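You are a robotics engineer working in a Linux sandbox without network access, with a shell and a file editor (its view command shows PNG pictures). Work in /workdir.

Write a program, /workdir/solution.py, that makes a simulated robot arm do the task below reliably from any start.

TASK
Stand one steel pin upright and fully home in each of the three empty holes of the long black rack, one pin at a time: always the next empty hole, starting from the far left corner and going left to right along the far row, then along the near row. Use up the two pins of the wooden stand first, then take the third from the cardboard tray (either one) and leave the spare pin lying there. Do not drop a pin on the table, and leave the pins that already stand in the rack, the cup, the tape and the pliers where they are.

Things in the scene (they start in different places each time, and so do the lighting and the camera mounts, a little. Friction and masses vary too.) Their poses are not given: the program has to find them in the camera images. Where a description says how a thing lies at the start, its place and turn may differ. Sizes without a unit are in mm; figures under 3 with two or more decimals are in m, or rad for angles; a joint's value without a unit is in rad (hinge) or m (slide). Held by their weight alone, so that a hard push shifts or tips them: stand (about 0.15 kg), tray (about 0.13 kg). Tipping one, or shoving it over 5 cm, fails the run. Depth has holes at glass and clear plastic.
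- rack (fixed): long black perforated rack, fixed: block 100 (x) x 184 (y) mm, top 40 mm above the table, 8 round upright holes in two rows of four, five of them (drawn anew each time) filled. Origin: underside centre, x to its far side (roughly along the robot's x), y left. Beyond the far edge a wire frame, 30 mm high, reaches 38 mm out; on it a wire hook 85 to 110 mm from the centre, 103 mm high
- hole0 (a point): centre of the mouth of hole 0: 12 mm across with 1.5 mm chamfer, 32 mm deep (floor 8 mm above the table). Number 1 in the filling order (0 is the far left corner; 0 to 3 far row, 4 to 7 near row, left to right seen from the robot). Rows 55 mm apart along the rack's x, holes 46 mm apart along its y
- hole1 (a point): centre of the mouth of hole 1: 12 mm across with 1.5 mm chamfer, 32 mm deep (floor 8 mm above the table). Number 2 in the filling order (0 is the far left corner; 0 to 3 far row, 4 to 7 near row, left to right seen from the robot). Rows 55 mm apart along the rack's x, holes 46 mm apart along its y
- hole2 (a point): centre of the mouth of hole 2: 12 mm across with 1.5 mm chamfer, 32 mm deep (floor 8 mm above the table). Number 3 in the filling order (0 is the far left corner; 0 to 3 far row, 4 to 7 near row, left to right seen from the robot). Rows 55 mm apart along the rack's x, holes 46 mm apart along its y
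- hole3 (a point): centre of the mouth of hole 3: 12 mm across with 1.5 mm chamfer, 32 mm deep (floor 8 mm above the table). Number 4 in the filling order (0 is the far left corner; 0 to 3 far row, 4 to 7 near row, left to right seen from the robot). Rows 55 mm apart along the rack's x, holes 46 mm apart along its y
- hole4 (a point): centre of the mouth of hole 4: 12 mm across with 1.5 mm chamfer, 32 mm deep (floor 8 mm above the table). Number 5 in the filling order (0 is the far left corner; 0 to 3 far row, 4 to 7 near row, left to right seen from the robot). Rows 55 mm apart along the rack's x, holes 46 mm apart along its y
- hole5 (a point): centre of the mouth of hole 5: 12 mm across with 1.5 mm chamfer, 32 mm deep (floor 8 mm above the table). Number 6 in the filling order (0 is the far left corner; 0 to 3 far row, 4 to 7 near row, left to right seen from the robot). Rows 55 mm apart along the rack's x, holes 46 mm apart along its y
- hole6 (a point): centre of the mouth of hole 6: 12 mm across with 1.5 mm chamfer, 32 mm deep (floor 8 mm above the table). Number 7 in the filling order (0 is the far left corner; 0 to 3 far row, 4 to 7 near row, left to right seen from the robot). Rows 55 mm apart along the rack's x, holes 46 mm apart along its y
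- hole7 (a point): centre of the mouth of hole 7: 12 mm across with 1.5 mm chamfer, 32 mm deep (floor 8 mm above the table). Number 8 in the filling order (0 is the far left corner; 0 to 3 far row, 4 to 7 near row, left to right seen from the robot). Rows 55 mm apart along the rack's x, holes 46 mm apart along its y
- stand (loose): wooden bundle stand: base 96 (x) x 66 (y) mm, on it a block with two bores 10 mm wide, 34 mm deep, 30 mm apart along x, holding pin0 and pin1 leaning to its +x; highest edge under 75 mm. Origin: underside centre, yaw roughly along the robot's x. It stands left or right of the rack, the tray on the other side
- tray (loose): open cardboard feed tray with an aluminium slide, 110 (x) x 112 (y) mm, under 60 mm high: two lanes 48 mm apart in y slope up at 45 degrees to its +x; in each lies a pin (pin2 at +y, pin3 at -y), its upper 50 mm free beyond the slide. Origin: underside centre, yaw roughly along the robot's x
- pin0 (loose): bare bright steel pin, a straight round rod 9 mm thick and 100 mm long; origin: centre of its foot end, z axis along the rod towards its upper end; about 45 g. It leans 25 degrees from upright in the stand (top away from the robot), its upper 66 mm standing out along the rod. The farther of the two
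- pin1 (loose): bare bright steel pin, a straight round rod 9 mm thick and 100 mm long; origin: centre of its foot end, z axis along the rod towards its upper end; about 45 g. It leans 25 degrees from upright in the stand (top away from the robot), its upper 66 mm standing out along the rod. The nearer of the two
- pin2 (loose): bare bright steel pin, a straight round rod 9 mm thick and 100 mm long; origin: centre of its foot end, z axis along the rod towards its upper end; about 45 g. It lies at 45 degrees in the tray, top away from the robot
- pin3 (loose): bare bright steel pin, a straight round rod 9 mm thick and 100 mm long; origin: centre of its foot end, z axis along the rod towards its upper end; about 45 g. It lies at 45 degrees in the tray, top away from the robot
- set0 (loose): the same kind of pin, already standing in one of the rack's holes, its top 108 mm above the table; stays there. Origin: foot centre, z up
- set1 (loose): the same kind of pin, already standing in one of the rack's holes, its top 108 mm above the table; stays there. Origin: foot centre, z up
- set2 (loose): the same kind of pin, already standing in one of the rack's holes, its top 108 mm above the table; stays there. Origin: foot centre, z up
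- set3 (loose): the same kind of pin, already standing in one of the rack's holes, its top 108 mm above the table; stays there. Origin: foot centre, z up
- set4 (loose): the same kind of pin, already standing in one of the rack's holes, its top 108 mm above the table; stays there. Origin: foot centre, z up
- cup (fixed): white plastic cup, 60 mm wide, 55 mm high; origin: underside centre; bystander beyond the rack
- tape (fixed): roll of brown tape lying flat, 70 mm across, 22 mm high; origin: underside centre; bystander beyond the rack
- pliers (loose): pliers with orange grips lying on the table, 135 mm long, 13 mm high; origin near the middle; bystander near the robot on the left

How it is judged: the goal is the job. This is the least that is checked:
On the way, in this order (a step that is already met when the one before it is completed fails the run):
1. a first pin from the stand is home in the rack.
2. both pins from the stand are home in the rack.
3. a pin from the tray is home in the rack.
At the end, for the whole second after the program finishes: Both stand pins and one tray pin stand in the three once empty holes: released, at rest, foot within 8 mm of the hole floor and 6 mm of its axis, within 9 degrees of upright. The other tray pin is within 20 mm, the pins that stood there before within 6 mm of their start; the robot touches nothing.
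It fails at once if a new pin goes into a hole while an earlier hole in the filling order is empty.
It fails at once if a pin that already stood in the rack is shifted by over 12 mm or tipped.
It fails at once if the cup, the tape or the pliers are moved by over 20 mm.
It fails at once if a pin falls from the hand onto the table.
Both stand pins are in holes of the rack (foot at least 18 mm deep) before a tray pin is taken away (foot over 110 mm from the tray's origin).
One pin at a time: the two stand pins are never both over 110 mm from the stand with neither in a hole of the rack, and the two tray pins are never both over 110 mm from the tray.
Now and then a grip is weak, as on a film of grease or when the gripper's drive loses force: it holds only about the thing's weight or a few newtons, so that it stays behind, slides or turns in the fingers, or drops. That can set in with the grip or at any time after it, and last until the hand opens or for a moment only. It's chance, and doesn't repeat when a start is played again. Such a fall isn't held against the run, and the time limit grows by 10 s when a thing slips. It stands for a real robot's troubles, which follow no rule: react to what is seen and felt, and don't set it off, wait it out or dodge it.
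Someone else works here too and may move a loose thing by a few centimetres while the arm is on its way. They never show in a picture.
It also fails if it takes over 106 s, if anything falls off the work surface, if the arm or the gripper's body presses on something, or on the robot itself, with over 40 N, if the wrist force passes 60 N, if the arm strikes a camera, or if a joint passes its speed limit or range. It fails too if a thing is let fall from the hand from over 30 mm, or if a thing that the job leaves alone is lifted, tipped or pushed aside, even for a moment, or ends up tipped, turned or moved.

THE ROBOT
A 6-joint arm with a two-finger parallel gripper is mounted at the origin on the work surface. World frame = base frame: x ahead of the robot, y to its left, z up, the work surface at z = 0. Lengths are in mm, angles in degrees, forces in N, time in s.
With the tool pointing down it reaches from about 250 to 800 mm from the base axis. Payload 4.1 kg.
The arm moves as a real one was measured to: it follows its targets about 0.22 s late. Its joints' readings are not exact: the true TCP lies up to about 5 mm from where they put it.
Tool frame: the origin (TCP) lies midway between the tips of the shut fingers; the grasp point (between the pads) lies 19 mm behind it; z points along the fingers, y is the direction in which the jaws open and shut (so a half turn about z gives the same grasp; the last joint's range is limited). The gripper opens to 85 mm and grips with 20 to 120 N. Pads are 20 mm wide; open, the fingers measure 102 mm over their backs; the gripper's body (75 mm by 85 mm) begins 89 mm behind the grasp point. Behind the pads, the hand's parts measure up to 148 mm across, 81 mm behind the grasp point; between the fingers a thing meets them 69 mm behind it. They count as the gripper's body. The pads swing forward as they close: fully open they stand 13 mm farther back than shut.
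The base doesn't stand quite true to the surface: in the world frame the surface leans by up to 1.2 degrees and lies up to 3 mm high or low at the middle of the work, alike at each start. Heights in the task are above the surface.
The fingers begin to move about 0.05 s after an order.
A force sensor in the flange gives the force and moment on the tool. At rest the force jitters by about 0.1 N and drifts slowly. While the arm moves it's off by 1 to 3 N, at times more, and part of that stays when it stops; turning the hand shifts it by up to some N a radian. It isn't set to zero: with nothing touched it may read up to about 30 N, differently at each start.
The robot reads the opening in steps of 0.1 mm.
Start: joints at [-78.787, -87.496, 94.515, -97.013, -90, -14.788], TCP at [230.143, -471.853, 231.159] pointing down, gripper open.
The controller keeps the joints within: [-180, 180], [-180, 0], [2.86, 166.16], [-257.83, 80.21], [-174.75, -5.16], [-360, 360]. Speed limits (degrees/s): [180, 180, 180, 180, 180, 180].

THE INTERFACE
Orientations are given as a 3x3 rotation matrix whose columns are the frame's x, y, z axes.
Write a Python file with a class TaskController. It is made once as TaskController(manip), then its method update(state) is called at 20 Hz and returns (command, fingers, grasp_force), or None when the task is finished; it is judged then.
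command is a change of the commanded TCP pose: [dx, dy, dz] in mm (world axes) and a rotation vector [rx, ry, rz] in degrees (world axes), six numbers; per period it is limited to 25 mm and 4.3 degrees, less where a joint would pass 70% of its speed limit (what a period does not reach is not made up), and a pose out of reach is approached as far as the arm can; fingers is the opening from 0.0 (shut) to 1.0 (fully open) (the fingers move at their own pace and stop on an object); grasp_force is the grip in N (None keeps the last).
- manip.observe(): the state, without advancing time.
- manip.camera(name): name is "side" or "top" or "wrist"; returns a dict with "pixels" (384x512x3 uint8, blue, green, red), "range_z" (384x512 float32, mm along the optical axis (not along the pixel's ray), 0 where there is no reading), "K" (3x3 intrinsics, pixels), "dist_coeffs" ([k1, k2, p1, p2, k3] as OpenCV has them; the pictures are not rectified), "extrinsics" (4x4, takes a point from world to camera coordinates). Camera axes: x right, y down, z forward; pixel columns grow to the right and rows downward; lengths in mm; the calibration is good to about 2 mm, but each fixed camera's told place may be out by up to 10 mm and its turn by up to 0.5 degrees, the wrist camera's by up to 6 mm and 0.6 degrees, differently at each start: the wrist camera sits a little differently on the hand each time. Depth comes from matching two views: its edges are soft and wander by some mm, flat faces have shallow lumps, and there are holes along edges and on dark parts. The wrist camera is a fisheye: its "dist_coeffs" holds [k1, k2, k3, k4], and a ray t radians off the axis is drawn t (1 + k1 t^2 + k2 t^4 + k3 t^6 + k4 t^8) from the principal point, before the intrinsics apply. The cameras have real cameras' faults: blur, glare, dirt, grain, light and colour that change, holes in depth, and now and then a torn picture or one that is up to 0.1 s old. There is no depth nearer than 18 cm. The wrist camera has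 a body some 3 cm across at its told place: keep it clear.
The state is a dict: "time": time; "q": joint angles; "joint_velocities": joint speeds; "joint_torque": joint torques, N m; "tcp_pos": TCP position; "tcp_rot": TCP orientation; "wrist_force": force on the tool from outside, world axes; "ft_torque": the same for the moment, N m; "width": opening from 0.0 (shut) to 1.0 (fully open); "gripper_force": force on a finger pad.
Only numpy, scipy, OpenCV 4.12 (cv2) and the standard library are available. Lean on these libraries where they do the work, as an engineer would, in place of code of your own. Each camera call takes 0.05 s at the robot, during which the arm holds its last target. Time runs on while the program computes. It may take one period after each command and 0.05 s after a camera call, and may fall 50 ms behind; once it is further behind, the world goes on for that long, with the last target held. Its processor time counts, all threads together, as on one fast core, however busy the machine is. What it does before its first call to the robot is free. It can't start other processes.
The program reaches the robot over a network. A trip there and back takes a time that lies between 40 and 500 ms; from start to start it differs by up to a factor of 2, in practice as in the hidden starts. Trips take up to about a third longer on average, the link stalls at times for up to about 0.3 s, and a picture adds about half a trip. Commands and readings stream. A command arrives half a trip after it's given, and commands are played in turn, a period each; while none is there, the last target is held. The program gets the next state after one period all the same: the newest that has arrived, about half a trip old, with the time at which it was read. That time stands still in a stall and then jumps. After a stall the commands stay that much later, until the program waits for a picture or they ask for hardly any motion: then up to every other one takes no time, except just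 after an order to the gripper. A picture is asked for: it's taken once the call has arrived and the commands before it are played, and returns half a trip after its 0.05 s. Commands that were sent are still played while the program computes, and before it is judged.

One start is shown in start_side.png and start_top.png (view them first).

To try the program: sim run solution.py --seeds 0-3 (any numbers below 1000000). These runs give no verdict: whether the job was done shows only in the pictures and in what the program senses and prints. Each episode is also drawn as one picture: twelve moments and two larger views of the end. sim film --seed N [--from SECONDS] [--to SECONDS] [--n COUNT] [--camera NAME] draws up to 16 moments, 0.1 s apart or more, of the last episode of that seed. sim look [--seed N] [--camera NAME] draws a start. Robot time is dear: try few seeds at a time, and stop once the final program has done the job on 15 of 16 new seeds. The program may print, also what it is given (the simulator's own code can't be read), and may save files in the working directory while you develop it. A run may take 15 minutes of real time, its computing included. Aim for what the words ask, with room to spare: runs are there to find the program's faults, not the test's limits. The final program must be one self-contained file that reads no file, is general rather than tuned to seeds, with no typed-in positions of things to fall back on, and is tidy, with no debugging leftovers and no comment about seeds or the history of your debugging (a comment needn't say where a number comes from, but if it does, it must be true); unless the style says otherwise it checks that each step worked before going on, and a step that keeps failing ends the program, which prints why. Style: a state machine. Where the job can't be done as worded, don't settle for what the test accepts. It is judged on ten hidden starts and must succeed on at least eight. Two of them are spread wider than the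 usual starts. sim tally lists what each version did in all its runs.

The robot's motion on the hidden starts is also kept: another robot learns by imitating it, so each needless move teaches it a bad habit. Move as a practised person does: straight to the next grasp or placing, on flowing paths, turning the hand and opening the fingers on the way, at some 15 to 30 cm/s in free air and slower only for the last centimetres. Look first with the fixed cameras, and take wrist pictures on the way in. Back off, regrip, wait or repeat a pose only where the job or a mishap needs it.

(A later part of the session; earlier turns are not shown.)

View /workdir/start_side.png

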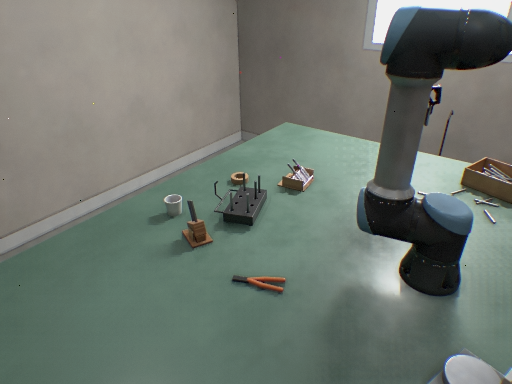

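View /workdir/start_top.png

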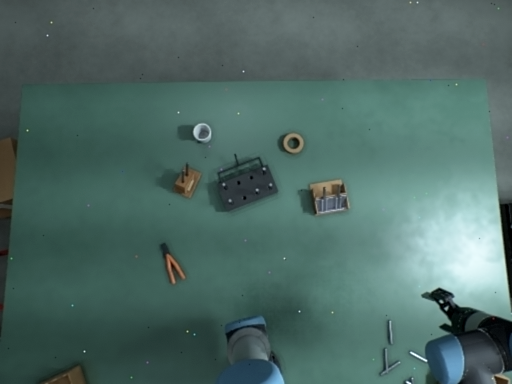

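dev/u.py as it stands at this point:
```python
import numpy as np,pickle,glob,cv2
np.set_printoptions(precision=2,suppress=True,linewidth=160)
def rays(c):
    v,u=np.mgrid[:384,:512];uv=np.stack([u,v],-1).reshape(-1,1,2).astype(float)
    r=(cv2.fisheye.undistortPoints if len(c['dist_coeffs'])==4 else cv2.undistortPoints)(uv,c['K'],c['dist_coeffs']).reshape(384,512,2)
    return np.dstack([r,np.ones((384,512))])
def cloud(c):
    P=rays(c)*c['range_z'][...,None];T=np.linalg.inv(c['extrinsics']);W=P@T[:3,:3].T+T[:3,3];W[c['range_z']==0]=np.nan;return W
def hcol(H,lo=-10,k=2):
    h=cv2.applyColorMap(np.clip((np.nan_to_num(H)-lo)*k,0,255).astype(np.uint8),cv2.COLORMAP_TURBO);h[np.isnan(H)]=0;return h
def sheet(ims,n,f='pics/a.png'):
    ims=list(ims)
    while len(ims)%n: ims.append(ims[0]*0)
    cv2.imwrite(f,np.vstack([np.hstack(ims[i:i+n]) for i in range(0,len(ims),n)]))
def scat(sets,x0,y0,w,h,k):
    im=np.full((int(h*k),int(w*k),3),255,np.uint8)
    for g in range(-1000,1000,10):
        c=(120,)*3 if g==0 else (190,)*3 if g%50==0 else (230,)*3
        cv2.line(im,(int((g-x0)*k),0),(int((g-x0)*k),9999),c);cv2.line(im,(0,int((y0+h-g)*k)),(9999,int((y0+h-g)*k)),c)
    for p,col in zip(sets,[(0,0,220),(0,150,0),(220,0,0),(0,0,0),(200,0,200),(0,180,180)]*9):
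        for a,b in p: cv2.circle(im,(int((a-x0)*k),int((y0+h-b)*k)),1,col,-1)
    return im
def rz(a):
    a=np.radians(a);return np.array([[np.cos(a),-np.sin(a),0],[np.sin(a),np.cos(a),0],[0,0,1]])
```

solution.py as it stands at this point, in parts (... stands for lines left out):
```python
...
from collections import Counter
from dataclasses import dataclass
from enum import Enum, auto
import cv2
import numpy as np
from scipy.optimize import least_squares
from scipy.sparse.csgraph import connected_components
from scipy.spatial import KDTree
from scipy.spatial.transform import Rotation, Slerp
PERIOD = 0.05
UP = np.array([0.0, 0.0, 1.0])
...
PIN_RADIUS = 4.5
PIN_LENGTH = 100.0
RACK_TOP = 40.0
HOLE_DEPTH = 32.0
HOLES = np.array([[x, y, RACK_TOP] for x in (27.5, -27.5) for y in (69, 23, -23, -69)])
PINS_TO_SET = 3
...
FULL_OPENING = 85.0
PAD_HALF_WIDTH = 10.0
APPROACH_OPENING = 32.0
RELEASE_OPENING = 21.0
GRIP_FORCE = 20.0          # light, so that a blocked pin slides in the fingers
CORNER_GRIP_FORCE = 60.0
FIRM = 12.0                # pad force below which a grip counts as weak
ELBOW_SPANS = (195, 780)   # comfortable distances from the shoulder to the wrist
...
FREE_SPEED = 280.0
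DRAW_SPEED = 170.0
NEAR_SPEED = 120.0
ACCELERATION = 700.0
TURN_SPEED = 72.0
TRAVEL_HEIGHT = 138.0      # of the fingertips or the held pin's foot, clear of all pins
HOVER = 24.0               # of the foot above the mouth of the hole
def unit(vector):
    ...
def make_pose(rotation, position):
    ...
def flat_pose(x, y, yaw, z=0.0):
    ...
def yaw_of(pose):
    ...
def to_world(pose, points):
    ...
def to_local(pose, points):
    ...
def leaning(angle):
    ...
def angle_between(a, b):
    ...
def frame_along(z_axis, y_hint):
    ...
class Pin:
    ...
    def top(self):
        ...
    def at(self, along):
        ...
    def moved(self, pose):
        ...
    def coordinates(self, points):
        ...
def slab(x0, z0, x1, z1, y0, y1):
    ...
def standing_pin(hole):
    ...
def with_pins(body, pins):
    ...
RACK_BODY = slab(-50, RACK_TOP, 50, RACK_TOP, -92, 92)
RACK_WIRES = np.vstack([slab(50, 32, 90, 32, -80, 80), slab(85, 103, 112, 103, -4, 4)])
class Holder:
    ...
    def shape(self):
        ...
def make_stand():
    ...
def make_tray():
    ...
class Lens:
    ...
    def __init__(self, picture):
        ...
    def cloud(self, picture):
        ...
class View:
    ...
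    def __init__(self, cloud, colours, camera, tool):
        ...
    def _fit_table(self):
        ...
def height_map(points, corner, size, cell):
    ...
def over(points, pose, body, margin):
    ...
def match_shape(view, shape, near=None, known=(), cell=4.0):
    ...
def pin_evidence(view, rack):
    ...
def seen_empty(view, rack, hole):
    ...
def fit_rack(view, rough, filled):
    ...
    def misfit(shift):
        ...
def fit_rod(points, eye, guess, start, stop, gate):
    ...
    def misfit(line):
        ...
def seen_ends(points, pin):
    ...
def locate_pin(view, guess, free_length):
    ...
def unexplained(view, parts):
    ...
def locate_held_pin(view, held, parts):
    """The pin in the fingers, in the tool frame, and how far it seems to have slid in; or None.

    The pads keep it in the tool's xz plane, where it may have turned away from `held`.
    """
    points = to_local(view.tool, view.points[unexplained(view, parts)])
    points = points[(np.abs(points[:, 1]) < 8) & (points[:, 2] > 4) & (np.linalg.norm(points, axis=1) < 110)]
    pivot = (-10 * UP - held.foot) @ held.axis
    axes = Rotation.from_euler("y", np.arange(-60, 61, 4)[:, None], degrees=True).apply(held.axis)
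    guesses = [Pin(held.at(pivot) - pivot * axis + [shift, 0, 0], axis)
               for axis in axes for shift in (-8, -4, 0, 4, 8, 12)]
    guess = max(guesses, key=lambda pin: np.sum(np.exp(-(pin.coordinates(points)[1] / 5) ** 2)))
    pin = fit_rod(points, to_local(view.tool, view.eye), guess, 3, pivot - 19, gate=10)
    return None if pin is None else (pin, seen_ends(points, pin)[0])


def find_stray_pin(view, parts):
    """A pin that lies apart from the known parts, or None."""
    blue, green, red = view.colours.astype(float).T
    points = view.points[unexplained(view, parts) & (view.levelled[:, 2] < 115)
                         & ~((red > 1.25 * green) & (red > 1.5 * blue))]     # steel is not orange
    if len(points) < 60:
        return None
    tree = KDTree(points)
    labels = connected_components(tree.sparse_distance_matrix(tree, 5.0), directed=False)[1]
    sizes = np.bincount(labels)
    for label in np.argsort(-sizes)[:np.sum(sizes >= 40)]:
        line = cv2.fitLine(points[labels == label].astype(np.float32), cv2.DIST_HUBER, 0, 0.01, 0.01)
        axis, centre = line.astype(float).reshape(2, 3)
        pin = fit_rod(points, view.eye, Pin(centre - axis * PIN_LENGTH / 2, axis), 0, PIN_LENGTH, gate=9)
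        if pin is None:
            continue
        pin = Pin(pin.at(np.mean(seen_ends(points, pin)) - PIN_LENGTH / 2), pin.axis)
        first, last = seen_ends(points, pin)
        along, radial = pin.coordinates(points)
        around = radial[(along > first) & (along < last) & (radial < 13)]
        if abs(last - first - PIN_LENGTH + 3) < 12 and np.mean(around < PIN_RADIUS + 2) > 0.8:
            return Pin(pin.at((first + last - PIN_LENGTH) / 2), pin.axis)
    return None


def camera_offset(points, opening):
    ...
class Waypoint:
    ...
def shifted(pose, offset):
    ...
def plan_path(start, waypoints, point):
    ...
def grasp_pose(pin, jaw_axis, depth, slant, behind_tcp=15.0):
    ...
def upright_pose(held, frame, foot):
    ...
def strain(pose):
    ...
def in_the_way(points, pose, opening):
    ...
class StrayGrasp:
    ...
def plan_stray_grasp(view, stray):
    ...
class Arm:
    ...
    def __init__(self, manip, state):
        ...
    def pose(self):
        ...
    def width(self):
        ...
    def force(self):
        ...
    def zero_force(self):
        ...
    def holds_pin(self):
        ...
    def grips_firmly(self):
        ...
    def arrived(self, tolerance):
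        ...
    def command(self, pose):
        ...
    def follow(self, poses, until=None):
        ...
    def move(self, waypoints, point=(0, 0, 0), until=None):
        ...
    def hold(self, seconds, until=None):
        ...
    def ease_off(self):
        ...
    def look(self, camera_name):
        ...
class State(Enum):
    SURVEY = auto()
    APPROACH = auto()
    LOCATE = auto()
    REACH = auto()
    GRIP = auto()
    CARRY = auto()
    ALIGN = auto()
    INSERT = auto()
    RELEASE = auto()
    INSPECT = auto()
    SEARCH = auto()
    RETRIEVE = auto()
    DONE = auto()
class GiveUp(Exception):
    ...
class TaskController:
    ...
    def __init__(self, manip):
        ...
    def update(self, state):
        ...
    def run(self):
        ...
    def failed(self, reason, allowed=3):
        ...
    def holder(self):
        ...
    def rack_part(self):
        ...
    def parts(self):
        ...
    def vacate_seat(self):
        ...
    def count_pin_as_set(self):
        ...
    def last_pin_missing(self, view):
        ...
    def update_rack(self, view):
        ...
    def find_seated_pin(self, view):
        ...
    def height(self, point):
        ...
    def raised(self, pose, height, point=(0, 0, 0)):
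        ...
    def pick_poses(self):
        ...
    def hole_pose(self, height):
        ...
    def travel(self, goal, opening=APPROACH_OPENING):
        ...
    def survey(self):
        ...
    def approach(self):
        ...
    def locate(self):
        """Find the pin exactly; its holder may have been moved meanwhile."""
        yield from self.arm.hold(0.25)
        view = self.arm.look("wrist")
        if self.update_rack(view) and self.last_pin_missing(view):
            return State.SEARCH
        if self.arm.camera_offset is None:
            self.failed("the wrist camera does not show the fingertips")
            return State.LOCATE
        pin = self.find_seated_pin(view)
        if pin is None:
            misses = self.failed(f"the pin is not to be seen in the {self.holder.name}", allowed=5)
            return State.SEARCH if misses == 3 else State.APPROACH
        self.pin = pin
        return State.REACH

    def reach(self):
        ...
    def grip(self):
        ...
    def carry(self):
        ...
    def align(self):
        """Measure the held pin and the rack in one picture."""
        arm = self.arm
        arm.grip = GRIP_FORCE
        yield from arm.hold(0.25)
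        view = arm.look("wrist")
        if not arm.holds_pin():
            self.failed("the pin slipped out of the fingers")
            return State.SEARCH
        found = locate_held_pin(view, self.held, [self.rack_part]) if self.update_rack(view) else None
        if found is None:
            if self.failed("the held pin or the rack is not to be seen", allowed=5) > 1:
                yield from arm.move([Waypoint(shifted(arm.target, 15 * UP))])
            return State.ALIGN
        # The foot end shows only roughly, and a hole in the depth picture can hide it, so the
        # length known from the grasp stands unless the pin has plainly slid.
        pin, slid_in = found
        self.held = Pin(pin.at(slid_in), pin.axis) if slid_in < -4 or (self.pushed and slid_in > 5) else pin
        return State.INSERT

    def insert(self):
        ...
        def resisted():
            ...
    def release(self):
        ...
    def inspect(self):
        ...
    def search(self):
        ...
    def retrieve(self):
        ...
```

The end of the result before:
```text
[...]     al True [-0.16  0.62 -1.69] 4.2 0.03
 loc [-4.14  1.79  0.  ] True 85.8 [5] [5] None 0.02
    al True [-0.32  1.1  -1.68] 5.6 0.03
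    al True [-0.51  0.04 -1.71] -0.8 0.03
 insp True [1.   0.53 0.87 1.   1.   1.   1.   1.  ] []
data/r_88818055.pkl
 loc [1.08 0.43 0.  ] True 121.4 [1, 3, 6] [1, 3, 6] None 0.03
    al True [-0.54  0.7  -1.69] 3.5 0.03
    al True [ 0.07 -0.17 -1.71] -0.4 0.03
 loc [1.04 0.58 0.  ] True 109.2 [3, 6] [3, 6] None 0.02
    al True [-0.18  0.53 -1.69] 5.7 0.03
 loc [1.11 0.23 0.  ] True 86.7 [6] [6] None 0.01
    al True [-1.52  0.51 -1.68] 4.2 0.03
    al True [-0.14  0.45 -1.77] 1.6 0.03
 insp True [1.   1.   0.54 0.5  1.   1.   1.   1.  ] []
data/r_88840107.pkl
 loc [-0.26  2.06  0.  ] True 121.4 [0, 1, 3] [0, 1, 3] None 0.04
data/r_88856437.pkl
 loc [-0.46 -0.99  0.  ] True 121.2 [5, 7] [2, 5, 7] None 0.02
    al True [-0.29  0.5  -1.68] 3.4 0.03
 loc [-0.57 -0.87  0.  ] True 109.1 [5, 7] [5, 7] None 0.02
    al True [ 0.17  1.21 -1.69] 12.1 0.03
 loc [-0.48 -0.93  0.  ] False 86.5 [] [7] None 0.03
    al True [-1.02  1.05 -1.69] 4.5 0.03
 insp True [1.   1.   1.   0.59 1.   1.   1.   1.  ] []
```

```bash
cd /workdir; python3 - <<'E'
s=open('solution.py').read()
a="    return None if pin is None else (pin, seen_ends(points, pin)[0])\n"
assert a in s
s=s.replace(a,'''    if pin is None:
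        return None
    pin = Pin(pin.at(pin.coordinates(held.at(pivot))[0] - pivot), pin.axis)
    return pin, seen_ends(points, pin)[0] - 2.5     # depth fades out short of the foot
''').replace("self.pushed and slid_in > 5","self.pushed and slid_in > 4")
open('solution.py','w').write(s)
E
cat > dev/f_miss.py <<'E'
_al=_Base.align
def _a(s):
    r=yield from _al(s)
    if len(s.filled)==0 and not hasattr(s,'_x'): s._x=1;s.rack=shifted(s.rack,np.array([0,7.,0]))
    return r
_Base.align=_a
def HOOK(s,st,c):
    if s.cur=='carry' and len(s.filled)==1 and not hasattr(s,'_d'):
        d=np.linalg.norm(st['tcp_pos'][:2]-s.holder.pose[:2,3])
        if d>100: s._d=3;print('DROP',st['tcp_pos'])
    if getattr(s,'_d',0)>0: s._d-=1;return c[0],.16,c[2]
    return c
E
cat solution.py dev/wrap.py dev/f_miss.py > dev/t.py; sim run dev/t.py --seeds 8-10
```

```text
seed 8: ran (41.79 s, 0.74 s of it while the program computed)
  peaks (forces smoothed over 0.04 s; joint_speed as a share of its limit): {'wrist_N': 42.96, 'joint_speed': 0.41}
  printed:
    0.6 survey>APPROACH empty [1, 3, 7] [472 -40  -6] [504 360  18] [ 540 -272  -18]
    5.2 locate>REACH dtop [-1.3 -4.  -3.3] lean 27.1 h 120.7 cam [-1.4 -1.2  0. ]
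    10.3 align>INSERT dfoot [ 0.6 -0.3 -0. ] dax [-0.6  0.8] drack [7.  6.7 1.6]
    12.3 s: the pin did not go into the hole; trying again.
    12.3 insert>ALIGN Fmax [ 4.3  0.9 43.5] Fend [ 3.9 -0.4  9.5] w 7.3 gf 19
    13.0 align>INSERT dfoot [-4.8 -0.2 13.8] dax [6.9 0.5] drack [-0.2 -6.9 -0.1]
    13.0 s: the pin is far out of line with the hole; trying again.
    13.7 insert>ALIGN Fmax [1.  1.  1.5] Fend [ 0.3  1.  -0.7] w 6.7 gf 26
    14.4 align>INSERT dfoot [0.6 0.5 0. ] dax [-0.9 -1.1] drack [ 0.1 -0.2 -0.1]
    16.1 insert>RELEASE Fmax [0.9 1.6 1.2] Fend [-0.7 -0.6 -0.9] w 6.7 gf 26
    19.4 locate>REACH dtop [ 4.3  2.6 -0.7] lean 26.2 h 109.0 cam [-1.4 -1.2  0. ]
    DROP [546.8 254.9 204.9]
    22.9 s: the pin slipped out of the fingers; trying again.
    26.0 search>RETRIEVE 
    26.7 s: the lost pin is not where it was seen; trying again.
    26.7 retrieve>SEARCH Fmax [7.4 6.2 4.5] Fend [-7.4  5.9  4.2] w 21.0 gf 0
    30.3 search>RETRIEVE 
    30.9 s: the lost pin is not where it was seen; trying again.
    30.9 retrieve>SEARCH Fmax [8.6 6.9 5. ] Fend [-7.9  6.7  3.5] w 21.0 gf 0
    34.4 search>RETRIEVE 
    35.1 s: the lost pin is not where it was seen; trying again.
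    35.1 retrieve>SEARCH Fmax [8.3 6.8 5.3] Fend [-8.3  6.8  4.8] w 21.0 gf 0
    38.5 search>RETRIEVE 
    Stopped in RETRIEVE: the lost pin is not where it was seen.
    r_14743946.pkl
seed 9: ran (28.01 s, 0.53 s of it while the program computed)
  peaks (forces smoothed over 0.04 s; joint_speed as a share of its limit): {'wrist_N': 44.03, 'joint_speed': 0.47}
  printed:
    0.6 survey>APPROACH empty [0, 4, 7] [628   0  24] [524 180  -6] [ 536 -268  -12]
    4.4 locate>REACH dtop [-10.8  -9.4   5.8] lean 26.6 h 121.6 cam [0.7 3.  0. ]
    9.0 align>INSERT dfoot [ 0.3  0.3 -0. ] dax [ 0.2 -0.2] drack [-13.3   0.3   0.4]
    10.7 s: the pin did not go into the hole; trying again.
    10.7 insert>ALIGN Fmax [ 5.2  2.7 46.7] Fend [-0.3 -0.9 -1. ] w 7.3 gf 21
    11.3 align>INSERT dfoot [-3.4 -0.6  0.1] dax [2.8 0.9] drack [-0.1 -7.1 -0.2]
    13.2 insert>RELEASE Fmax [1.1 1.  1.9] Fend [-0.9 -0.7  1.1] w 7.3 gf 21
    15.7 locate>REACH dtop [ 0.8 -0.9 -0.9] lean 26.6 h 108.8 cam [0.7 3.  0. ]
    DROP [571.1  86.8 205.4]
    20.1 s: the pin slipped out of the fingers; trying again.
    20.1 align>SEARCH dfoot [0. 0. 0.] dax [ 0. -0.] drack [0. 0. 0.]
    21.7 s: the hand can't get at the lost pin; trying again.
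    23.5 s: the hand can't get at the lost pin; trying again.
    Stopped in SEARCH: the hand can't get at the lost pin.
    r_14730449.pkl
seed 10: ran (32.23 s, 0.57 s of it while the program computed)
  peaks (forces smoothed over 0.04 s; joint_speed as a share of its limit): {'wrist_N': 43.62, 'joint_speed': 0.51}
  printed:
    0.9 survey>APPROACH empty [3, 4, 5] [588 -16 -18] [ 480 -308    0] [572 304   0]
    4.0 locate>REACH dtop [-0.2 -2.6 -0.1] lean 26.0 h 121.8 cam [-3.3 -3.4  0. ]
    9.0 align>INSERT dfoot [-0.5 -0.2  0. ] dax [0.  0.3] drack [-1.6  8.   2. ]
    10.8 s: the pin did not go into the hole; trying again.
    10.8 insert>ALIGN Fmax [ 4.7  2.  42.9] Fend [ 2.8 -1.   4.3] w 7.5 gf 20
    11.5 align>INSERT dfoot [-4.4 -0.2  7.3] dax [4.6 0.1] drack [-0.3 -7.  -0.1]
    13.6 insert>RELEASE Fmax [2.1 1.  1.3] Fend [1.3 0.2 1.1] w 7.5 gf 20
    16.6 locate>REACH dtop [ 4.1  2.9 -0.4] lean 26.5 h 109.2 cam [-3.3 -3.4  0. ]
    DROP [ 553.8 -240.6  190.5]
    20.5 s: the pin slipped out of the fingers; trying again.
    22.4 s: the hand can't get at the lost pin; trying again.
    24.3 s: the hand can't get at the lost pin; trying again.
    Stopped in SEARCH: the lost pin is nowhere to be seen.
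    r_14737169.pkl
seed 8 drawn, picture: /workdir/pics/film_22_8.png
seed 9 drawn, picture: /workdir/pics/film_22_9.png
seed 10 drawn, picture: /workdir/pics/film_22_10.png
3 run
```

```bash
cd /workdir; cat > dev/a6.py <<'E'
from u import *
import sys
o=[]
for f in sys.argv[1:]:
    P,L,T=pickle.load(open(f'data/r_{f}.pkl','rb'))
    S=[c for c in P if c['st'] in('search','retrieve')]
    S=(S+[P[-2]]*2)[:2]
    o+=[cv2.resize(c['pixels'][40:280,96:416],(560,420)) for c in S]+[cv2.resize(P[-1]['pixels'][80:320,96:416],(560,420))]
sheet(o,3,'pics/a.jpg')
E
python3 dev/a6.py 14743946 14730449 14737169
```

View /workdir/pics/a.jpg

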